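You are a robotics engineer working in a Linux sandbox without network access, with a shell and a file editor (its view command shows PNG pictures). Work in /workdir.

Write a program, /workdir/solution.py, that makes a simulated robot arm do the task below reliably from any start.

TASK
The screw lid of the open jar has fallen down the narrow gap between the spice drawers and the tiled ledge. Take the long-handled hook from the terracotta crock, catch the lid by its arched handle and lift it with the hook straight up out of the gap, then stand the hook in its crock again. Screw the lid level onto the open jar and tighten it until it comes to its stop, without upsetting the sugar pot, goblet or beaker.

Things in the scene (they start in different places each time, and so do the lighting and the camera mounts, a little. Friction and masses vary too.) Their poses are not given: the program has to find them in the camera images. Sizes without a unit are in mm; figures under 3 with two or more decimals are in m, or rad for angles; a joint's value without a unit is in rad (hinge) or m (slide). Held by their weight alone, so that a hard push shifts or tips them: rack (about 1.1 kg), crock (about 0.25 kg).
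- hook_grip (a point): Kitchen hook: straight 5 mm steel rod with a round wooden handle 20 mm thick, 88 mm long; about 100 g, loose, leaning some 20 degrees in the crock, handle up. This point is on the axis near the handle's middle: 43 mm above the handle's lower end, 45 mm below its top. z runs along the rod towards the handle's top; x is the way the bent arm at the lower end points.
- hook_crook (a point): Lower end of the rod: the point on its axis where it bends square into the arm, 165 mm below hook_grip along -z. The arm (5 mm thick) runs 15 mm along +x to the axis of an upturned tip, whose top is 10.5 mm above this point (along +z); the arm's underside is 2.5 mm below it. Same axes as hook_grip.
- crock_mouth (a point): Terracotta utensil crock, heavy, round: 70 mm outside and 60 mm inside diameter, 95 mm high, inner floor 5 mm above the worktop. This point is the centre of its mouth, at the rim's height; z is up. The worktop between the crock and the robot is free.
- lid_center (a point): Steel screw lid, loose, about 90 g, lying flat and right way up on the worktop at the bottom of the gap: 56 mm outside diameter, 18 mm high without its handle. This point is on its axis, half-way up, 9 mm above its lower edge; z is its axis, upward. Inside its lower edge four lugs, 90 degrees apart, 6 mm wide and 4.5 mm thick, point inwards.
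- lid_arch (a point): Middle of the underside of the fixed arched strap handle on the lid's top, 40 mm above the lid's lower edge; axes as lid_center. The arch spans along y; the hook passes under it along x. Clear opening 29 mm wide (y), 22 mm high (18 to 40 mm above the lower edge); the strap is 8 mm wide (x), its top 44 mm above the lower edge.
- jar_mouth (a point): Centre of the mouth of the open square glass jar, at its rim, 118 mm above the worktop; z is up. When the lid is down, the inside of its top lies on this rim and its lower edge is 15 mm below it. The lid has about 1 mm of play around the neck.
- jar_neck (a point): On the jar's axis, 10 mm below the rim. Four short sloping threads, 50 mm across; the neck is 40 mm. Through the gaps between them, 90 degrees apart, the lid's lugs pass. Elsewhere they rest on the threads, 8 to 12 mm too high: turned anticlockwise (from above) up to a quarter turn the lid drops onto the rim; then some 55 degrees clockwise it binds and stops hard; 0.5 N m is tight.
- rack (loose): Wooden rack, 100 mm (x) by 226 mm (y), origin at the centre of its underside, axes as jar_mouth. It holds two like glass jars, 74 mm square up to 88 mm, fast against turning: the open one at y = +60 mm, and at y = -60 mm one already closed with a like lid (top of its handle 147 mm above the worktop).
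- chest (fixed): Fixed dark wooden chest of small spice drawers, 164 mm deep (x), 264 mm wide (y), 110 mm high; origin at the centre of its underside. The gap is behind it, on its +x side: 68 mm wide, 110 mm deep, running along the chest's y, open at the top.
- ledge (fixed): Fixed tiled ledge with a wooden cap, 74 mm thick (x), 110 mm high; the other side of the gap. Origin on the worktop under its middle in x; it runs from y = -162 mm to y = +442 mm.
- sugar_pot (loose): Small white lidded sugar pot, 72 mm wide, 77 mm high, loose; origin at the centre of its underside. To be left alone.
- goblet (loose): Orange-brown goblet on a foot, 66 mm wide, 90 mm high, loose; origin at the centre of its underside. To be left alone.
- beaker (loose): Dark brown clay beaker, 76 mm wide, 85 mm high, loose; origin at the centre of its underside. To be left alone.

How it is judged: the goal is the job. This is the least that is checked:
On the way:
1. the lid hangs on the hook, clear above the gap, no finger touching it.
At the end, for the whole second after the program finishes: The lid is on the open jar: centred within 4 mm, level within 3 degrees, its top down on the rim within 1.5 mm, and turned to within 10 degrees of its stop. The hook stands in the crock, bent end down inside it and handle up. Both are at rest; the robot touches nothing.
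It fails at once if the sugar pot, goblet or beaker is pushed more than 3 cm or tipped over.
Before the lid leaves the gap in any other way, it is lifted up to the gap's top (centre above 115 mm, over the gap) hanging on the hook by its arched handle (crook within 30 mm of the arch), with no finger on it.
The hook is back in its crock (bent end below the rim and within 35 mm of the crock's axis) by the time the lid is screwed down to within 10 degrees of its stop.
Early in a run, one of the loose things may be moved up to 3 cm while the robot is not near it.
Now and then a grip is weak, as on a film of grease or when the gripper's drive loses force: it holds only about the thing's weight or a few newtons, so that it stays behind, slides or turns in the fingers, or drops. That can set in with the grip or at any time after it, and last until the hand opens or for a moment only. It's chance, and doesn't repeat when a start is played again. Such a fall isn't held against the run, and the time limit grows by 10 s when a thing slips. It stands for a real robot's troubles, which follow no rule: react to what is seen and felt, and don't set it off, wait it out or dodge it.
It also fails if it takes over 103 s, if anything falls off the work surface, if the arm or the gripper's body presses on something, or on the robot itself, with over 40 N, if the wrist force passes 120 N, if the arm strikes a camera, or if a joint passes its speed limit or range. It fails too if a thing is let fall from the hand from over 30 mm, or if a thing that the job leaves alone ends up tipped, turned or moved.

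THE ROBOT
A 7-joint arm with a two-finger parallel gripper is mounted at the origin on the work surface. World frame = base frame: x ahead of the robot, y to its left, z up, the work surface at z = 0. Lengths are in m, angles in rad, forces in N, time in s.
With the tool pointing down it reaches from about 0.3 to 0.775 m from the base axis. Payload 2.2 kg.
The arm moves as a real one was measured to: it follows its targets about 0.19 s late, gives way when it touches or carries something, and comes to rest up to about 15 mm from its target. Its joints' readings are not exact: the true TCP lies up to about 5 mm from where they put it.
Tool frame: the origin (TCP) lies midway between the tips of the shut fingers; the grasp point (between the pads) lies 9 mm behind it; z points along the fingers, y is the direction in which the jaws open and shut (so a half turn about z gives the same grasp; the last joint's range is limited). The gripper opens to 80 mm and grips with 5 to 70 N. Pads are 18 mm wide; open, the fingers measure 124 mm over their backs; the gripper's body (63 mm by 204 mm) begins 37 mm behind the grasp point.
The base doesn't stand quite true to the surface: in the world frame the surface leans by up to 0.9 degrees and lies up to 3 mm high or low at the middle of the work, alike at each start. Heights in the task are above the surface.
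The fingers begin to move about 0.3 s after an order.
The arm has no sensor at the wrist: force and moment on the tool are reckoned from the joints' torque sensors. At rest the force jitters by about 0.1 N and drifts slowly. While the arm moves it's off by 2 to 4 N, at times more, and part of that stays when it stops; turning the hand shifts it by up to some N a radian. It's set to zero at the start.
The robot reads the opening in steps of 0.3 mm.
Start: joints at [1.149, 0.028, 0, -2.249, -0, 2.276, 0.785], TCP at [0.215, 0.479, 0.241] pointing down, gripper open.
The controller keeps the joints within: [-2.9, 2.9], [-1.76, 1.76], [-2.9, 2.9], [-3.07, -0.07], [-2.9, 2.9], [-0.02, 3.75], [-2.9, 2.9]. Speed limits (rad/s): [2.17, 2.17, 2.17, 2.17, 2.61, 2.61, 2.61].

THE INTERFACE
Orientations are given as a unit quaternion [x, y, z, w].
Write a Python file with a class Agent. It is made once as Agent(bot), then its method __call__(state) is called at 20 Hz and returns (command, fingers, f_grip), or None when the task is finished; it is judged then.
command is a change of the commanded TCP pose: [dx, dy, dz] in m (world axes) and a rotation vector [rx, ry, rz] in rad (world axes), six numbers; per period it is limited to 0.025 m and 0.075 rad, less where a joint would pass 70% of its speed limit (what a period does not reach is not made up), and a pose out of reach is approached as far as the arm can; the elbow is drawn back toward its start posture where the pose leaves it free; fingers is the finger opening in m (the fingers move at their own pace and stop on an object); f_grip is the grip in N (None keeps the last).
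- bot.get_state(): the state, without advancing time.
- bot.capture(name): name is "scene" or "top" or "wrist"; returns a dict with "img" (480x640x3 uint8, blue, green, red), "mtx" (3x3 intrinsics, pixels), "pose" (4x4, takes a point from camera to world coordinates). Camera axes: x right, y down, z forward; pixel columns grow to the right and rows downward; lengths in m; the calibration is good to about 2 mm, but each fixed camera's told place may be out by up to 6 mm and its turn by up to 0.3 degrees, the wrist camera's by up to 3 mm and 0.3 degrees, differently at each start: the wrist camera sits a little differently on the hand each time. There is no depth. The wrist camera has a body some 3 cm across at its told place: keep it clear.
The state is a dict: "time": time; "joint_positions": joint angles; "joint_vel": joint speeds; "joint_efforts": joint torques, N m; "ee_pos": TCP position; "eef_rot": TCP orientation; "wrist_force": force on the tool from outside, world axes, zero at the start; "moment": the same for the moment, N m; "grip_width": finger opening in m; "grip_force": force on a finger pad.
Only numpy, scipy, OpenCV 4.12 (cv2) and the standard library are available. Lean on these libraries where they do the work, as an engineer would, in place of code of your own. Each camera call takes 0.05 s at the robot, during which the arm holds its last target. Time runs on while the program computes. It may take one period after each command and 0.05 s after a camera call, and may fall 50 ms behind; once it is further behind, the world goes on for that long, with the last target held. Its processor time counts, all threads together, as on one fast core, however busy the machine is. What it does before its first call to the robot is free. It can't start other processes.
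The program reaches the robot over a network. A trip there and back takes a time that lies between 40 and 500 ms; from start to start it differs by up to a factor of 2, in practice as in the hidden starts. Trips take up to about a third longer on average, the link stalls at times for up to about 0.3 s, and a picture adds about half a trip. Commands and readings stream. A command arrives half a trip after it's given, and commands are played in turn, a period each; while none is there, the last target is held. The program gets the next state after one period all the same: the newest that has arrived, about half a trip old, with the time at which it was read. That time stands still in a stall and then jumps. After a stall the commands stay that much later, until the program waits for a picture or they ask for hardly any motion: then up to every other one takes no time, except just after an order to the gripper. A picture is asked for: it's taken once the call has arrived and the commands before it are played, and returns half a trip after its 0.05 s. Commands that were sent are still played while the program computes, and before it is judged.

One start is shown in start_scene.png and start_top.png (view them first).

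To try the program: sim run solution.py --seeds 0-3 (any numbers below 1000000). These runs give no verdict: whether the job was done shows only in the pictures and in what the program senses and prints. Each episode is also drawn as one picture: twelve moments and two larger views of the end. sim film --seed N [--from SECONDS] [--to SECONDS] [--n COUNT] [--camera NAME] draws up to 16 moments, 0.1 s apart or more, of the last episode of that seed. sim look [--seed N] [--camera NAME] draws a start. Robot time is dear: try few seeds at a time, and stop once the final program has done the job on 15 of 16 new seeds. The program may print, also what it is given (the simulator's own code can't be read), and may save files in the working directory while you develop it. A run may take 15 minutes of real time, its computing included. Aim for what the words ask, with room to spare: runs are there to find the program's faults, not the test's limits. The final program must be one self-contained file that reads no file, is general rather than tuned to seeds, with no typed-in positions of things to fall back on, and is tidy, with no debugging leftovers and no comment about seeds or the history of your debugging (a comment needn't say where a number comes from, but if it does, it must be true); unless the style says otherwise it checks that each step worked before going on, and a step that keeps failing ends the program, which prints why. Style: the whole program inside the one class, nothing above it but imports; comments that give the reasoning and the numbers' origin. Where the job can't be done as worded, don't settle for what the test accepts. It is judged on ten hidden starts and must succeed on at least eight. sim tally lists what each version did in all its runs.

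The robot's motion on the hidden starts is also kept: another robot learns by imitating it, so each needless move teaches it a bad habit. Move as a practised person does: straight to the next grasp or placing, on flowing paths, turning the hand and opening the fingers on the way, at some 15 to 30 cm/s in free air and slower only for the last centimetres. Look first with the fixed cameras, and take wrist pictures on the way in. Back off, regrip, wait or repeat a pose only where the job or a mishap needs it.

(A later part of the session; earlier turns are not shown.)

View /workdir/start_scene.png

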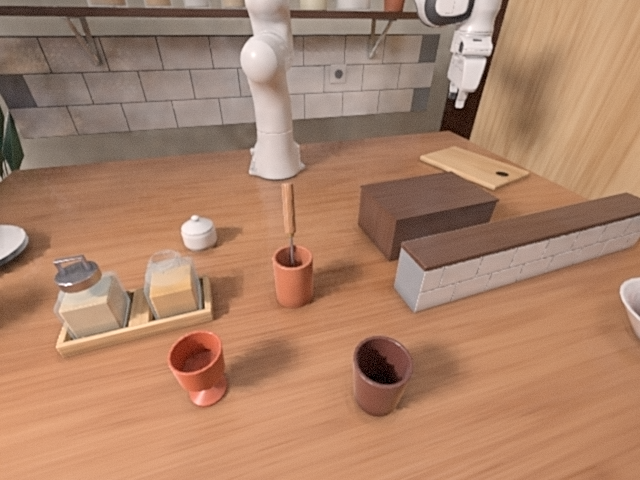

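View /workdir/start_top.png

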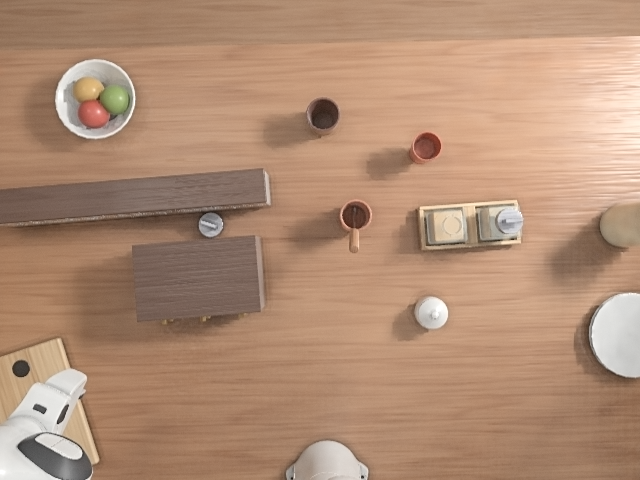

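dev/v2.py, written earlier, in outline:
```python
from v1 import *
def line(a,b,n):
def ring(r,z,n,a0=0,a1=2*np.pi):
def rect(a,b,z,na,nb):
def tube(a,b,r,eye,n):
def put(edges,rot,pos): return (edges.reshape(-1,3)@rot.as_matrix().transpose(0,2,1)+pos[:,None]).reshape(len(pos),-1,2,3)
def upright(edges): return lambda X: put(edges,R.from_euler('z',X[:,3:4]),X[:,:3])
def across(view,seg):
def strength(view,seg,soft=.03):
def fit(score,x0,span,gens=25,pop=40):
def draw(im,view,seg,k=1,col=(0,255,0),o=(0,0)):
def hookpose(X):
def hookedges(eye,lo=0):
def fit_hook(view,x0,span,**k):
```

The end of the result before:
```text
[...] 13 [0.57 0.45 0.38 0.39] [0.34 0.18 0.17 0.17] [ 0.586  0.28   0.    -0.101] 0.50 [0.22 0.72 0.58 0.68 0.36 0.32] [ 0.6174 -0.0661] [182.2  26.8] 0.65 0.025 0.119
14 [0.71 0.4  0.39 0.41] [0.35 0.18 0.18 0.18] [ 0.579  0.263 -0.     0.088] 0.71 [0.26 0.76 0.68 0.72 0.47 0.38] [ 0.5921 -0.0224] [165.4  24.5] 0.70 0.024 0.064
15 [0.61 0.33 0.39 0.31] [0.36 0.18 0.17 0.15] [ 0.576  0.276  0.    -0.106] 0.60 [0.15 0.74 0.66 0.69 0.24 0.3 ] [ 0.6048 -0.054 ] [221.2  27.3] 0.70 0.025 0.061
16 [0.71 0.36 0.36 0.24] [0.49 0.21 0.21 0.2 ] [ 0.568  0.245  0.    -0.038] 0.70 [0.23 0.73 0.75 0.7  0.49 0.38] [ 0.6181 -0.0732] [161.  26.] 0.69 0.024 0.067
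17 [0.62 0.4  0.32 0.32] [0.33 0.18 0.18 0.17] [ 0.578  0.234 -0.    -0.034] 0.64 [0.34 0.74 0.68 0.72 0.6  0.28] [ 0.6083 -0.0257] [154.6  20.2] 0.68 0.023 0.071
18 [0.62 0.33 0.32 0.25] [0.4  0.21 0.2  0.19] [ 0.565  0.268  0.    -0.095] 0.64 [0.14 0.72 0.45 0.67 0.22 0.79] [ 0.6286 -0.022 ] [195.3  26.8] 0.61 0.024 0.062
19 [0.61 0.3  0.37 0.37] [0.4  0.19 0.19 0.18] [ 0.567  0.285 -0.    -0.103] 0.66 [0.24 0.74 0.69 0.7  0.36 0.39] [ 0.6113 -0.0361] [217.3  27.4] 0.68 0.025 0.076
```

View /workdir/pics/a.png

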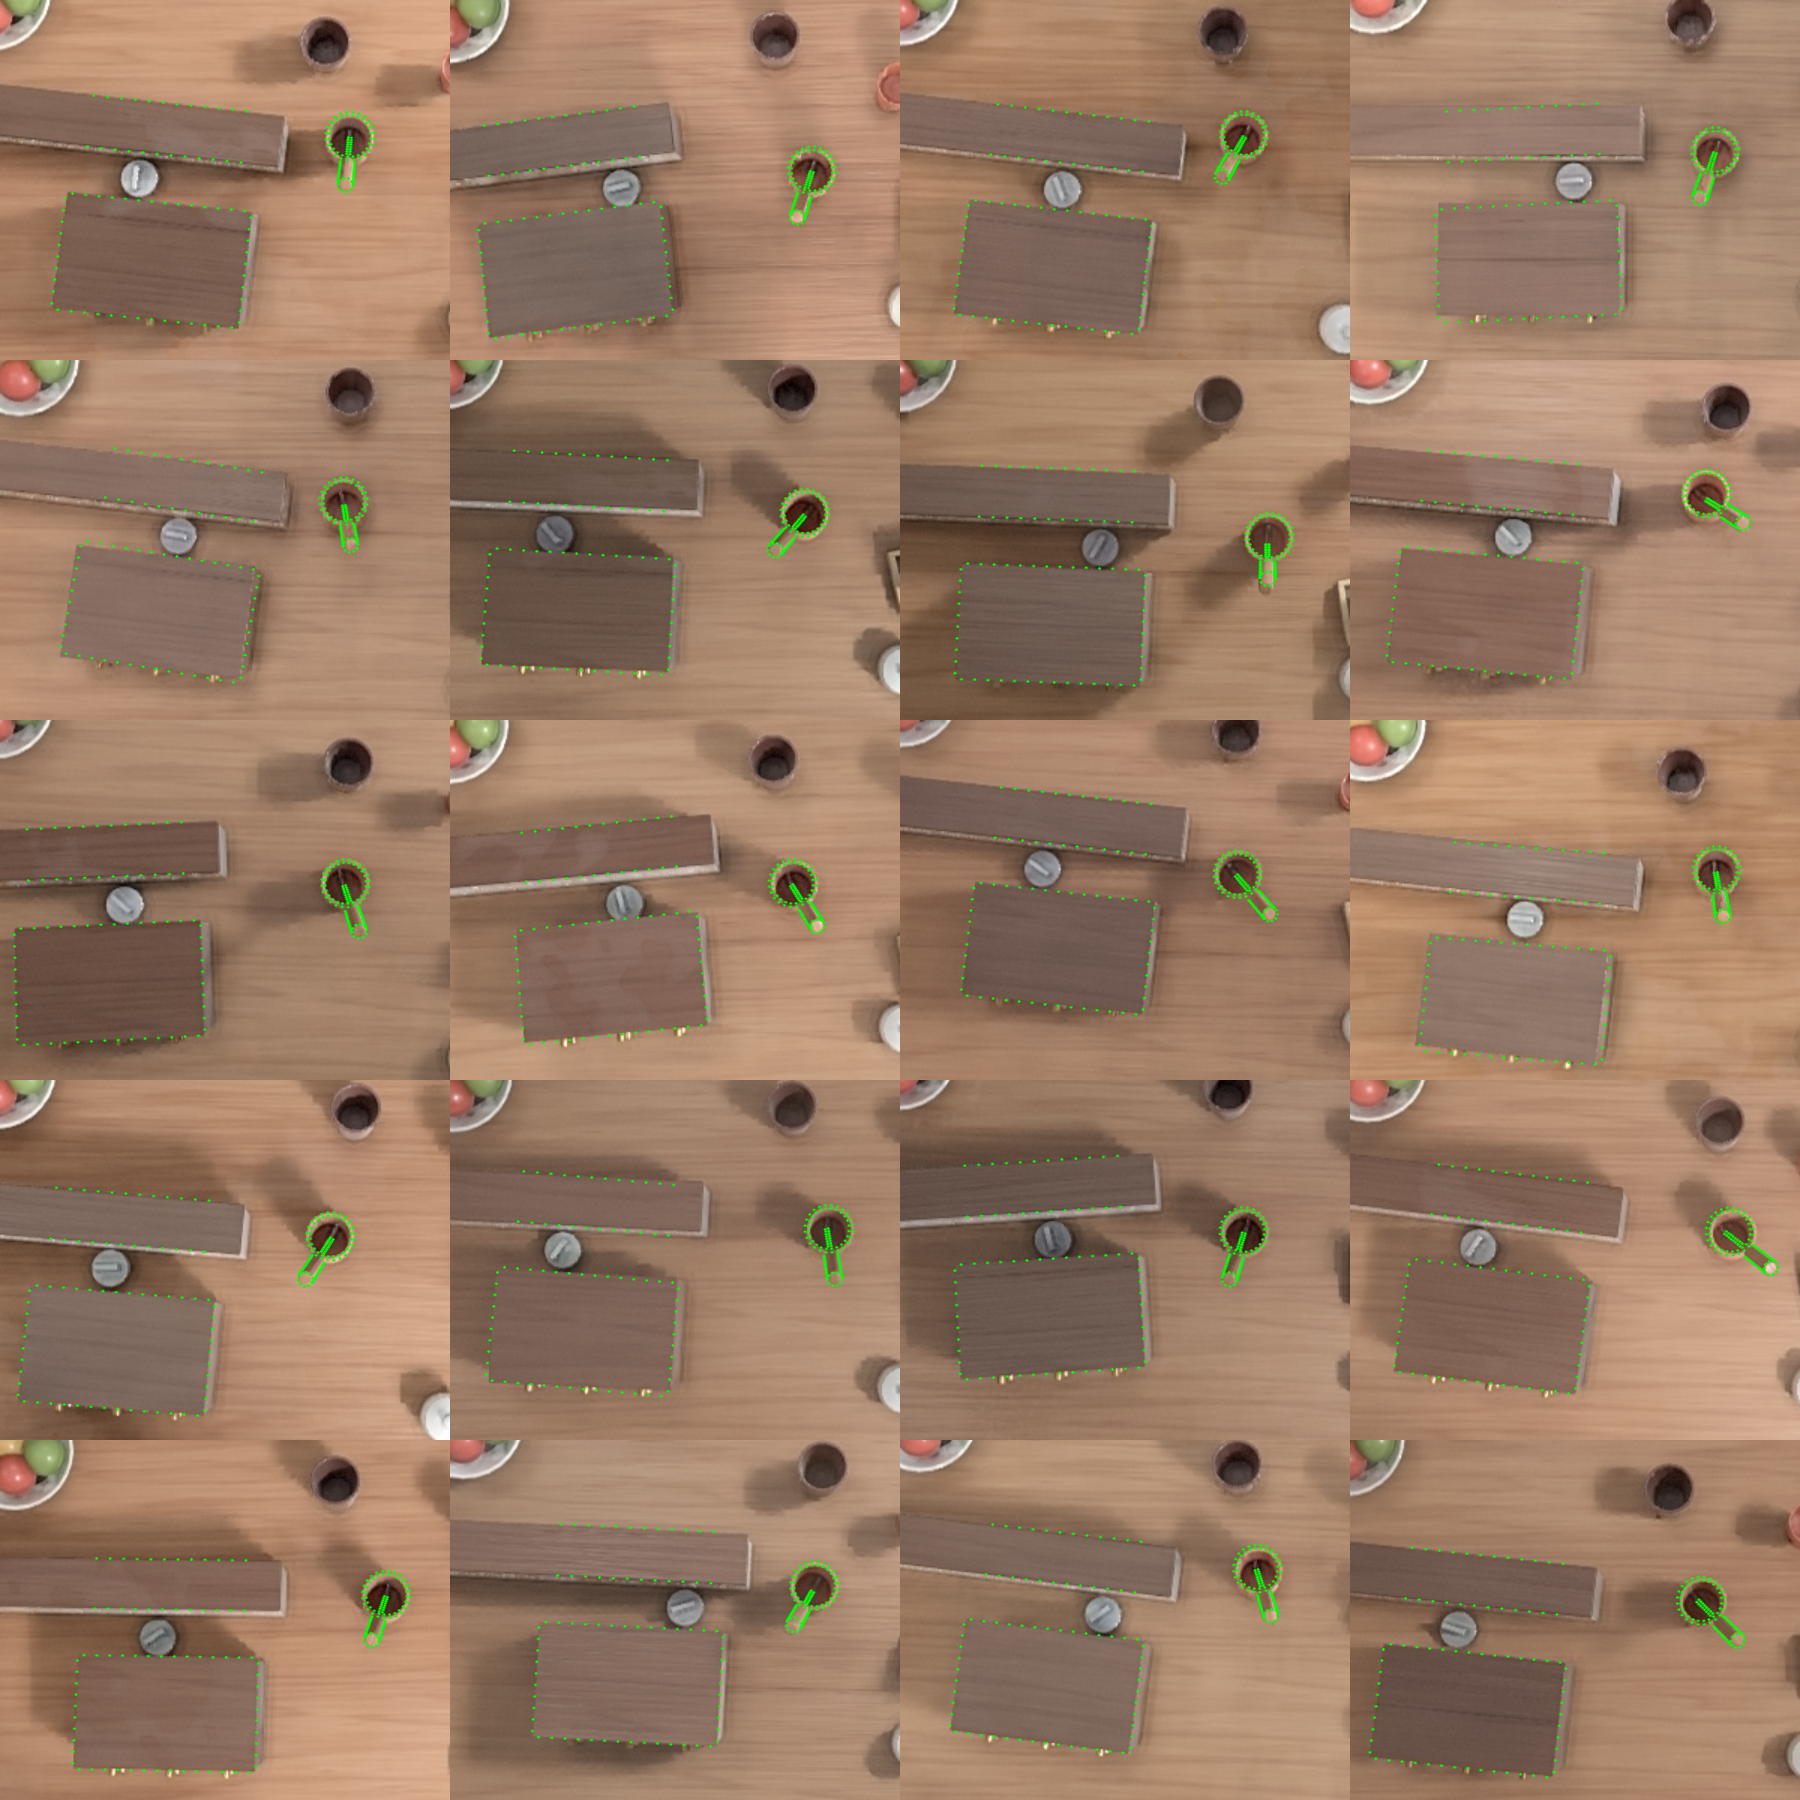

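```bash
cd /workdir/dev; cat > v3.py <<'E'
from v2 import *
v=V();L,P=load('ex1');P=[v.digest(p) for p in P];ims=[]
def show(c,seg,S=None):
    q=pr(c,seg.mean(1));m=(q.max(0)+q.min(0))/2;h=int((q.max(0)-q.min(0)).max()/2*1.25);o=np.int32(m)-h
    im=cv2.warpAffine(c['img'],np.float32([[1,0,-o[0]],[0,1,-o[1]]]),(2*h,2*h));k=480/(2*h);im=cv2.resize(im,(480,480),interpolation=cv2.INTER_CUBIC);draw(im,c,seg,k,o=o);ims.append(im)
if __name__=='__main__':
  for i in (1,2,3,4):
    c=P[i];t=time.process_time()
    (p,_,sc),=v.locate(c,(.639,-.037),(.045,.045),.095,.002,[0,0,1],.05,disc(.035,.012))
    xr,sr=fit(lambda X:strength(c,CR+X[:,None,None]).mean(1),[*p,0],[.012,.012,.008],gens=15)
    x,s,seg=fit_hook(c,[*xr,np.radians(174),.44],[.003,.003,.006,.15,.1],gens=40);print(p,xr,x[:3],np.degrees(x[3:]),s,time.process_time()-t);show(c,seg)
  c=P[0];(p,_,sc),=v.locate(c,(.586,.285),(.045,.045),.018,.001,[0,1,0],.036,disc(.028,.006))
  E=ring(.028,.018,40);xr,sr=fit(lambda X:strength(c,E+X[:,None,None],.1).mean(1),[*p,0],[.004,.004,.012]);print(p,xr,sr)
  S=rect(.008,.037,.044,3,12);A=np.radians(np.arange(0,180,2));s=strength(c,upright(S)(np.c_[np.tile(xr,(90,1)),A])).mean(1);print(s.round(2))
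  E=np.vstack([E,S]);x,s=fit(lambda X:strength(c,upright(E)(X)).mean(1),[*xr,A[s.argmax()]],[.002,.002,.008,.1]);print(x,s);show(c,upright(E)(x[None])[0])
  for i in (5,6,7,8):
    c=P[i]
    for mix in ([1,0,0],[0,1,0],[1,1,0]):
      r=v.locate(c,(.57,-.305),(.015,.015),.118,.0004,mix,.023,lambda x,y:(abs(np.hypot(x,y)-.019)<.001,abs(abs(np.hypot(x,y)-.019)-.002)<.0007));print(mix,r)
    E=np.vstack([ring(.02,.118,40),ring(.018,.118,40)[:,::-1]])
    x,s=fit(lambda X:np.tanh(across(c,E+X[:,None,None])[0]@np.float32([1,.5,0])/-.02).mean(1),[*r[0][0],0],[.003,.003,.008]);print(i,x,s);show(c,E+x)
  cv2.imwrite('../pics/a.png',tile(ims,3))
E
python3 v3.py
```

View /workdir/pics/a.png

```text
[ 0.637 -0.039] [ 0.6367 -0.0452 -0.0008] [ 0.6367 -0.045  -0.0005] [175.7839  25.736 ] 0.7439546585083008 0.08503492199999996
[ 0.633 -0.037] [ 0.6343 -0.0398  0.0004] [ 0.6344 -0.0398 -0.0004] [174.4181  25.7007] 0.6593490242958069 0.08778077800000017
[ 0.633 -0.037] [ 0.6336 -0.0386  0.0015] [ 0.6339 -0.0386 -0.0001] [174.741   25.5029] 0.6730011105537415 0.08550337299999988
[ 0.629 -0.037] [ 0.631  -0.0404 -0.0016] [ 0.631  -0.0403 -0.0019] [175.0753  24.4091] 0.6302034258842468 0.08865472100000016
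[0.588 0.279] [0.5881 0.2807 0.0051] 0.7132565975189209
[-0.05 -0.04 -0.02 -0.02 -0.02 -0.03 -0.03 -0.01  0.02  0.04  0.05  0.06  0.06  0.06  0.09  0.12  0.16  0.16  0.12  0.13  0.17  0.22  0.21  0.2   0.23  0.26  0.23  0.23
  0.21  0.19  0.18  0.17  0.19  0.23  0.27  0.31  0.33  0.32  0.32  0.39  0.47  0.56  0.6   0.57  0.53  0.46  0.38  0.31  0.3   0.33  0.34  0.3   0.28  0.26  0.25  0.26
  0.3   0.29  0.28  0.28  0.26  0.2   0.16  0.17  0.17  0.13  0.1   0.1   0.13  0.13  0.08  0.01  0.03  0.03  0.04  0.06  0.07  0.07  0.04  0.01 -0.01 -0.03 -0.05 -0.05
 -0.07 -0.09 -0.11 -0.1  -0.09 -0.07]
[ 0.5878  0.2787 -0.0007  1.4758] 0.7826597690582275
[1, 0, 0] [(array([ 0.5812, -0.3182]), 0, 0.0611514188349247)]
[0, 1, 0] [(array([ 0.5712, -0.3162]), 0, 0.05043178051710129)]
[1, 1, 0] [(array([ 0.5712, -0.3162]), 0, 0.10863950848579407)]
5 [ 0.5682 -0.3135  0.0069] 0.16228944063186646
[1, 0, 0] [(array([ 0.5792, -0.3182]), 0, 0.045918192714452744)]
[0, 1, 0] [(array([ 0.5784, -0.3178]), 0, 0.044365257024765015)]
[1, 1, 0] [(array([ 0.5788, -0.3178]), 0, 0.0883377268910408)]
6 [ 0.5789 -0.3159  0.008 ] 0.1611698716878891
[1, 0, 0] [(array([ 0.5596, -0.2914]), 0, 0.014024818316102028)]
[0, 1, 0] [(array([ 0.5844, -0.3202]), 0, 0.019485123455524445)]
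[1, 1, 0] [(array([ 0.5844, -0.3202]), 0, 0.031556978821754456)]
7 [ 0.5872 -0.3204  0.0047] 0.16649778187274933
[1, 0, 0] [(array([ 0.5548, -0.3042]), 0, 0.017376374453306198)]
[0, 1, 0] [(array([ 0.5844, -0.3202]), 0, 0.019427798688411713)]
[1, 1, 0] [(array([ 0.584 , -0.3202]), 0, 0.03151461482048035)]
8 [ 0.5868 -0.3232  0.0004] 0.21135811507701874
```

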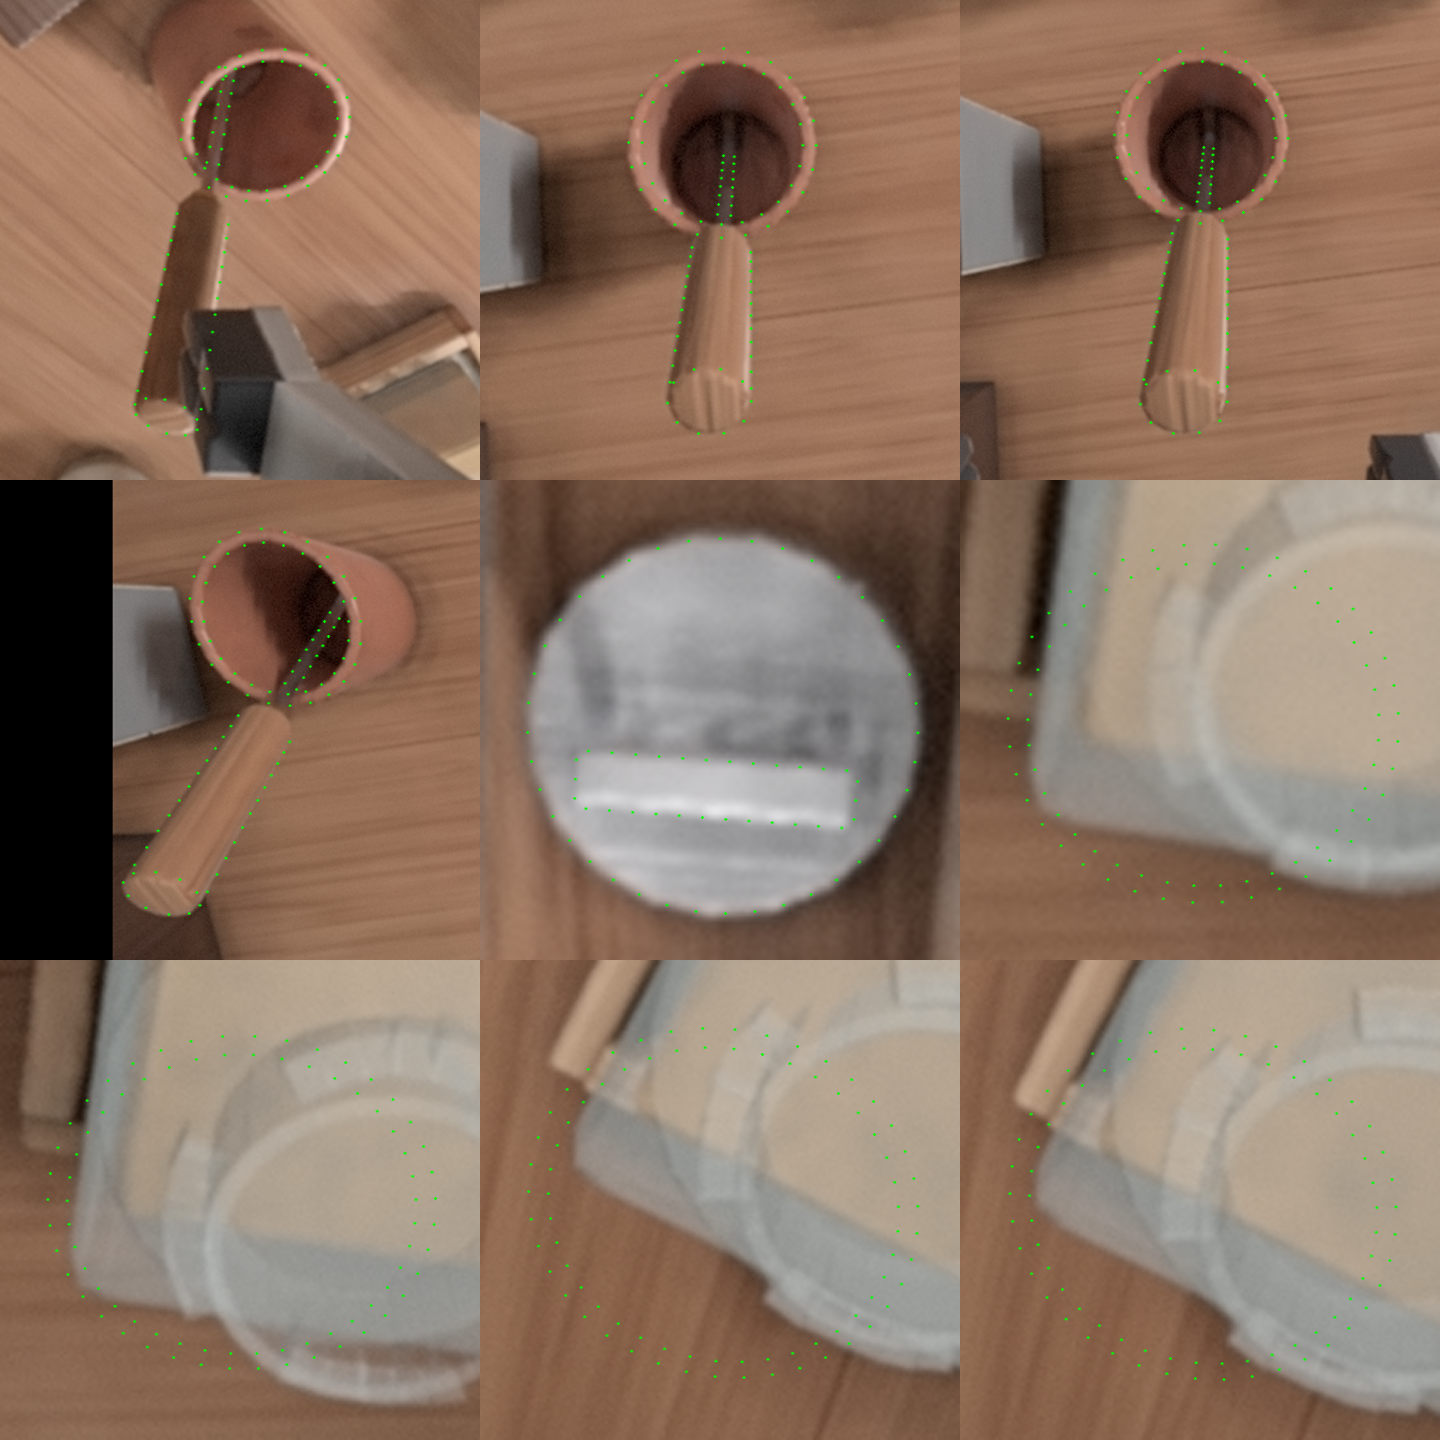

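```bash
cd /workdir/dev; cat > v4.py <<'E'
from v3 import *
for i in (5,6,7,8):
    c=P[i]
    t=time.process_time()
    for mix in ([1,0,0],[0,1,0],[1,1,0]):
      r=v.locate(c,(.57,-.305),(.045,.045),.118,.0005,mix,.023,lambda x,y:(abs(np.hypot(x,y)-.019)<.001,abs(abs(np.hypot(x,y)-.019)-.002)<.0007),n=2);print(mix,r)
    print(time.process_time()-t)
    im,x0=v.plan(c,r[0][0],(.04,.04),.118,.08/480)
    for k in (0,1):
        a=im[:480,:480,k];ims.append(cv2.cvtColor(np.uint8(np.clip((a-np.median(a))*500+128,0,255)),8))
    for ri in (.017,.0175,.018):
      E=np.vstack([ring(.02,.118,40),ring(ri,.118,40)[:,::-1]])
      x,s=fit(lambda X:np.tanh(across(c,E+X[:,None,None])[0]@np.float32([1,.5,0])/-.02).mean(1),[*r[0][0],0],[.003,.003,.008]);print(i,ri,x,s)
    show(c,E+x)
cv2.imwrite('../pics/a.png',tile(ims,3))
E
python3 v4.py
```

View /workdir/pics/a.png

```text
[1, 0, 0] [(array([ 0.6025, -0.322 ]), 0, 0.09328879415988922), (array([ 0.5675, -0.3325]), 0, 0.0720328837633133)]
[0, 1, 0] [(array([ 0.6025, -0.3215]), 0, 0.06787371635437012), (array([ 0.597, -0.345]), 0, 0.05289112776517868)]
[1, 1, 0] [(array([ 0.6025, -0.322 ]), 0, 0.15737111866474152), (array([ 0.597, -0.345]), 0, 0.10718748718500137)]
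0.011591528000000073
5 0.017 [ 0.6055 -0.319   0.0003] 0.23795542120933533
5 0.0175 [ 0.6055 -0.3196  0.0005] 0.2742702066898346
5 0.018 [ 0.6055 -0.3197  0.0009] 0.33046042919158936
[1, 0, 0] [(array([ 0.568 , -0.3315]), 0, 0.10521459579467773), (array([ 0.6075, -0.3235]), 0, 0.08675304055213928)]
[0, 1, 0] [(array([ 0.5675, -0.3315]), 0, 0.08123493194580078), (array([ 0.6075, -0.323 ]), 0, 0.07147494703531265)]
[1, 1, 0] [(array([ 0.5675, -0.3315]), 0, 0.1856536567211151), (array([ 0.6075, -0.323 ]), 0, 0.15526923537254333)]
0.01161104699999993
6 0.017 [ 0.5697 -0.331  -0.0028] 0.30775779485702515
6 0.0175 [ 0.5688 -0.3312 -0.0041] 0.3202548325061798
6 0.018 [ 0.5673 -0.3313 -0.0064] 0.2854272723197937
[1, 0, 0] [(array([ 0.568, -0.328]), 0, 0.05742335319519043), (array([ 0.5555, -0.3495]), 0, 0.04664492607116699)]
[0, 1, 0] [(array([ 0.565, -0.326]), 0, 0.05739159882068634), (array([ 0.56, -0.35]), 0, 0.04122819006443024)]
[1, 1, 0] [(array([ 0.5655, -0.326 ]), 0, 0.11073382198810577), (array([ 0.588, -0.334]), 0, 0.08959443867206573)]
0.013828879000000072
7 0.017 [ 0.5683 -0.3271  0.0059] 0.2576577067375183
7 0.0175 [ 0.5685 -0.3272  0.0074] 0.26217126846313477
7 0.018 [ 0.5684 -0.3264  0.0053] 0.27000147104263306
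[1, 0, 0] [(array([ 0.568, -0.328]), 0, 0.05906278267502785), (array([ 0.6105, -0.26  ]), 0, 0.04903151094913483)]
[0, 1, 0] [(array([ 0.5685, -0.327 ]), 0, 0.05972271412611008), (array([ 0.5605, -0.35  ]), 0, 0.040046583861112595)]
[1, 1, 0] [(array([ 0.568 , -0.3275]), 0, 0.11527669429779053), (array([ 0.5555, -0.3495]), 0, 0.08441072702407837)]
0.015840187000000006
8 0.017 [ 0.569  -0.3277  0.008 ] 0.26664820313453674
8 0.0175 [ 0.569  -0.3273  0.0071] 0.28018563985824585
8 0.018 [ 0.5684 -0.3262  0.0052] 0.25171366333961487
```

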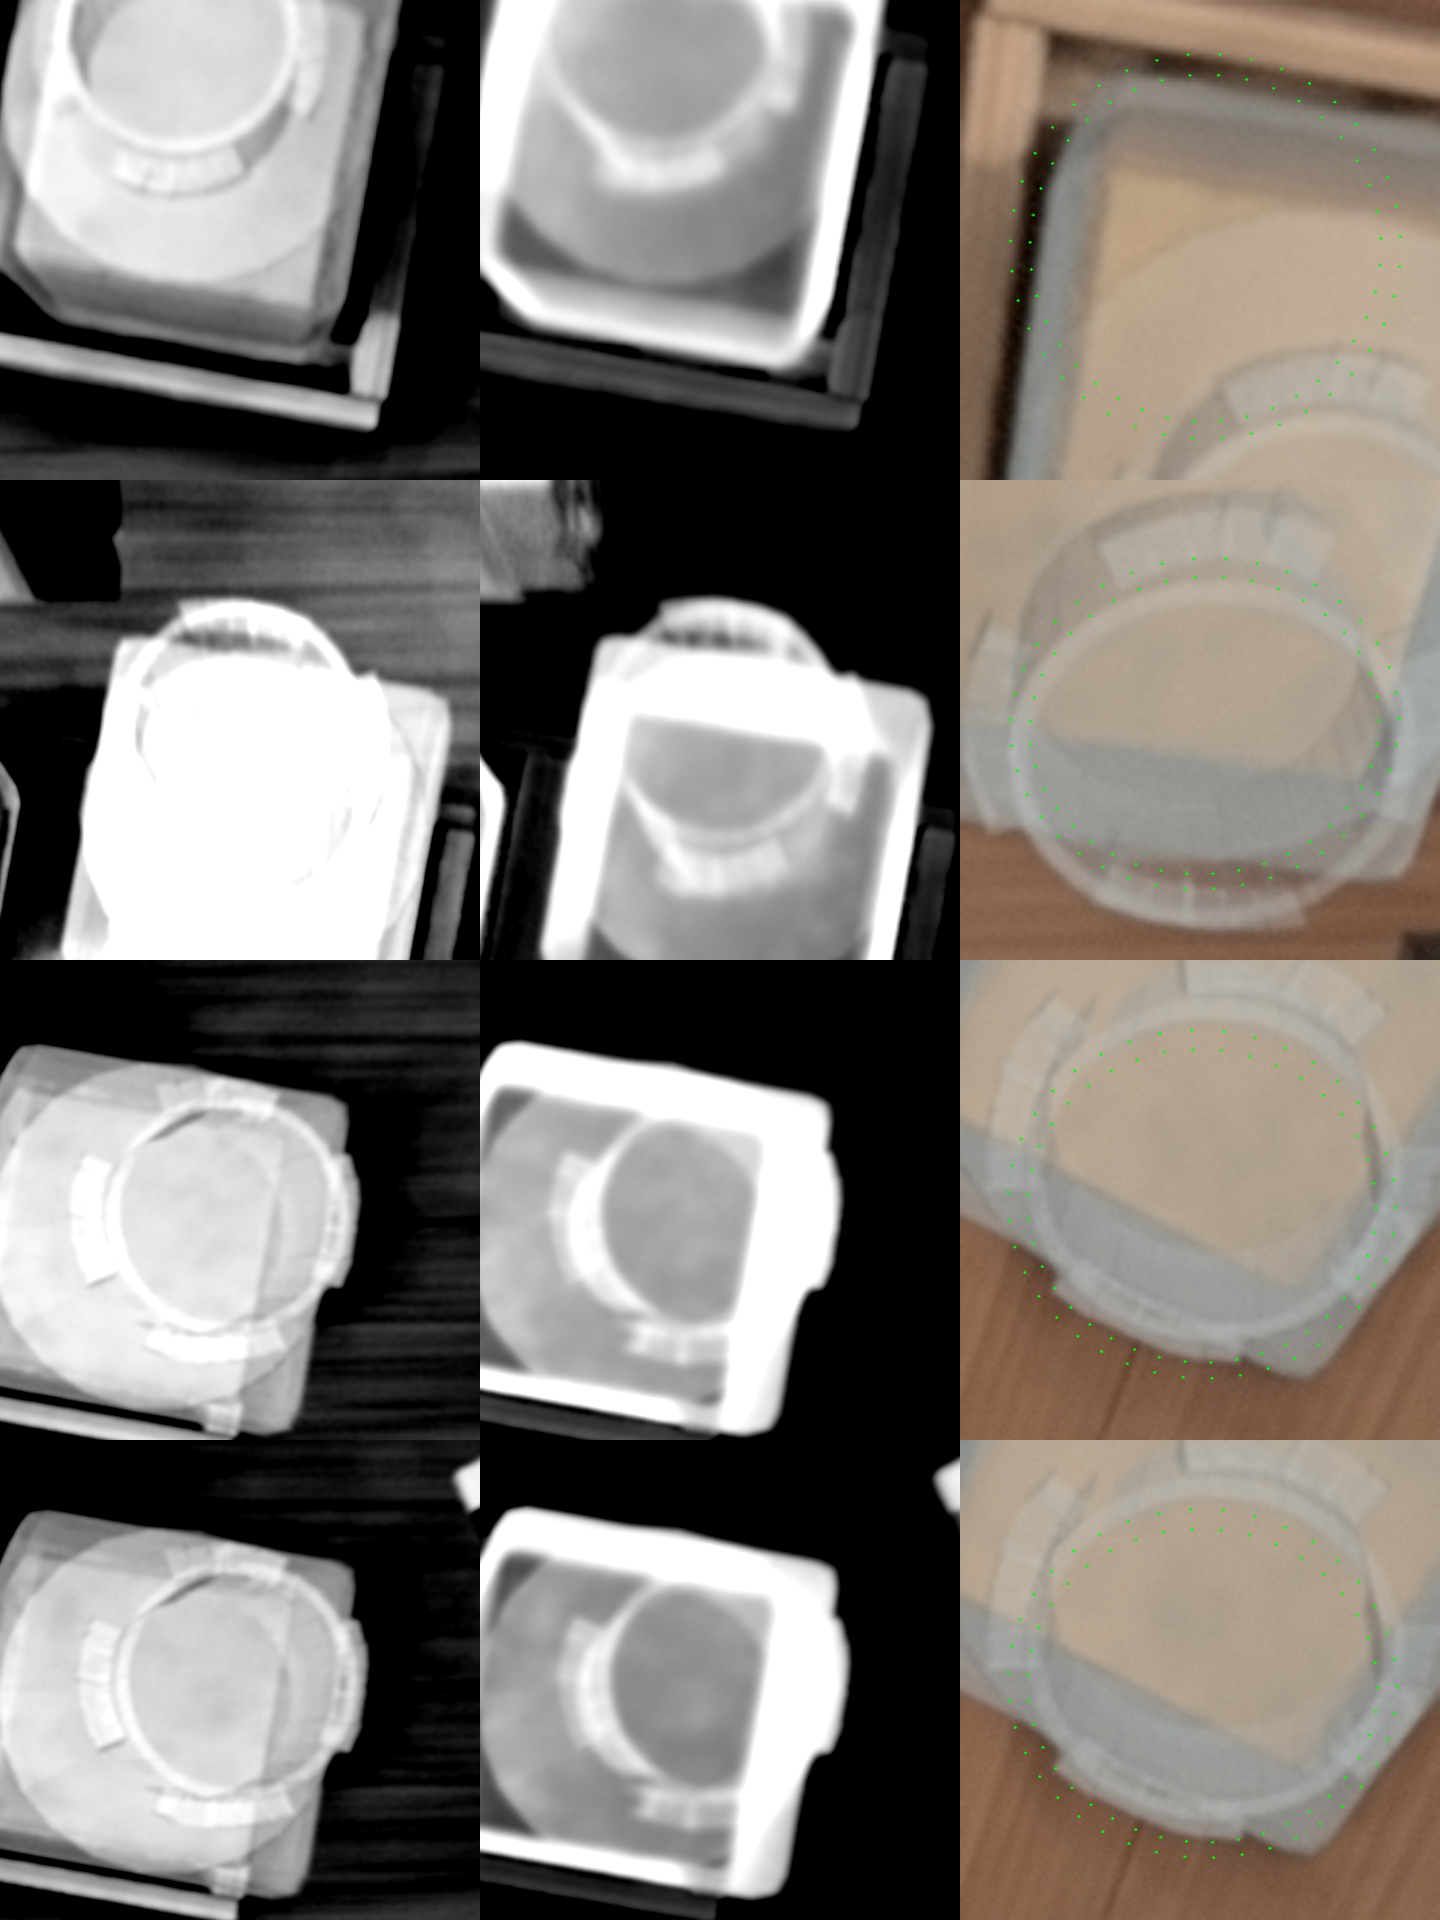

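```bash
cd /workdir/dev; cat > v4.py <<'E'
from v3 import *
def rim(c,centre,z,half):
    res=.0005;im,x0=v.plan(c,centre,(half+.024,)*2,z,res)
    th=np.minimum(cv2.morphologyEx(im[...,0].copy(),cv2.MORPH_TOPHAT,cv2.getStructuringElement(cv2.MORPH_ELLIPSE,(9,9))),.025)
    k=48;X,Y=np.mgrid[-k:k+1,-k:k+1]*res;d=np.hypot(X,Y);a=abs(d-.019)<.0007;b=abs(abs(d-.019)-.0022)<.0005
    m=cv2.matchTemplate(th,np.float32(a/a.sum()-b/b.sum()),cv2.TM_CCORR);out=[]
    for _ in range(2):
        _,s,_,(j,i)=cv2.minMaxLoc(m);out.append((x0+(np.array([i,j])+k)*res,s/.025));cv2.circle(m,(j,i),6,-9,-1)
    return out,th
if __name__=='__main__':
 for i in (5,6,7,8):
    c=P[i]
    r,th=rim(c,(.57,-.305),.118,.045);print(r)
    ims.append(cv2.cvtColor(cv2.resize(np.uint8(th/.025*255),(480,480)),8))
    for ro,ri in ((.02,.0175),(.02,.018),(.0205,.0175)):
      E=np.vstack([ring(ro,.118,48),ring(ri,.118,48)[:,::-1]])
      def sc(X):
        g=-across(c,E+X[:,None,None])[0][...,0];g=g/(abs(g)+.01);return g.mean(1)
      x,s=fit(sc,[*r[0][0],0],[.003,.003,.008]);x2,s2=fit(lambda X:-sc(X),[*r[0][0],0],[.003,.003,.008]);print(i,ri,x,s,x2,s2)
    show(c,E+(x if s>s2 else x2))
 cv2.imwrite('../pics/a.png',tile(ims,4))
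E
python3 v4.py
```

View /workdir/pics/a.png

```text
[(array([ 0.568 , -0.3325]), 0.8110794425010681), (array([ 0.597 , -0.3445]), 0.24037955328822136)]
5 0.0175 [ 0.5686 -0.3316 -0.0053] 0.25185415148735046 [ 0.5691 -0.3323  0.0033] 0.6991333365440369
5 0.018 [ 0.5682 -0.3321 -0.0063] 0.2407342791557312 [ 0.5682 -0.3326  0.001 ] 0.6910865306854248
5 0.0175 [ 0.5676 -0.332  -0.0079] 0.24610738456249237 [ 0.5678 -0.3325  0.0005] 0.6795164942741394
[(array([ 0.568, -0.332]), 0.7990388572216034), (array([ 0.5805, -0.33  ]), 0.21881185472011566)]
6 0.0175 [ 0.569  -0.3314 -0.0042] 0.2875654399394989 [ 0.5695 -0.3313  0.0025] 0.7176228165626526
6 0.018 [ 0.5667 -0.3318 -0.0078] 0.2627178132534027 [ 0.5685 -0.3314  0.0008] 0.7238596081733704
6 0.0175 [ 0.5675 -0.3315 -0.0064] 0.29193344712257385 [ 0.5685 -0.3314  0.0011] 0.6679591536521912
[(array([ 0.568 , -0.3285]), 0.6323590874671936), (array([ 0.569, -0.293]), 0.19378285855054855)]
7 0.0175 [ 0.5686 -0.3286 -0.0059] 0.26626378297805786 [ 0.5684 -0.329   0.0025] 0.524719774723053
7 0.018 [ 0.5687 -0.3276 -0.0077] 0.29577693343162537 [ 0.568  -0.3282  0.0004] 0.5851641297340393
7 0.0175 [ 0.5686 -0.3286 -0.0071] 0.2606715261936188 [ 0.5682 -0.3284  0.0017] 0.43065115809440613
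[(array([ 0.568, -0.328]), 0.6141794472932816), (array([ 0.5435, -0.286 ]), 0.18354138359427452)]
8 0.0175 [ 0.5691 -0.3291 -0.0047] 0.25858139991760254 [ 0.5684 -0.3289  0.0021] 0.5387706160545349
8 0.018 [ 0.5688 -0.3277 -0.0075] 0.29513755440711975 [ 0.5679 -0.3283  0.0003] 0.5993664264678955
8 0.0175 [ 0.5683 -0.3262  0.0036] 0.27434274554252625 [ 0.5682 -0.3284  0.0014] 0.4416462481021881
```

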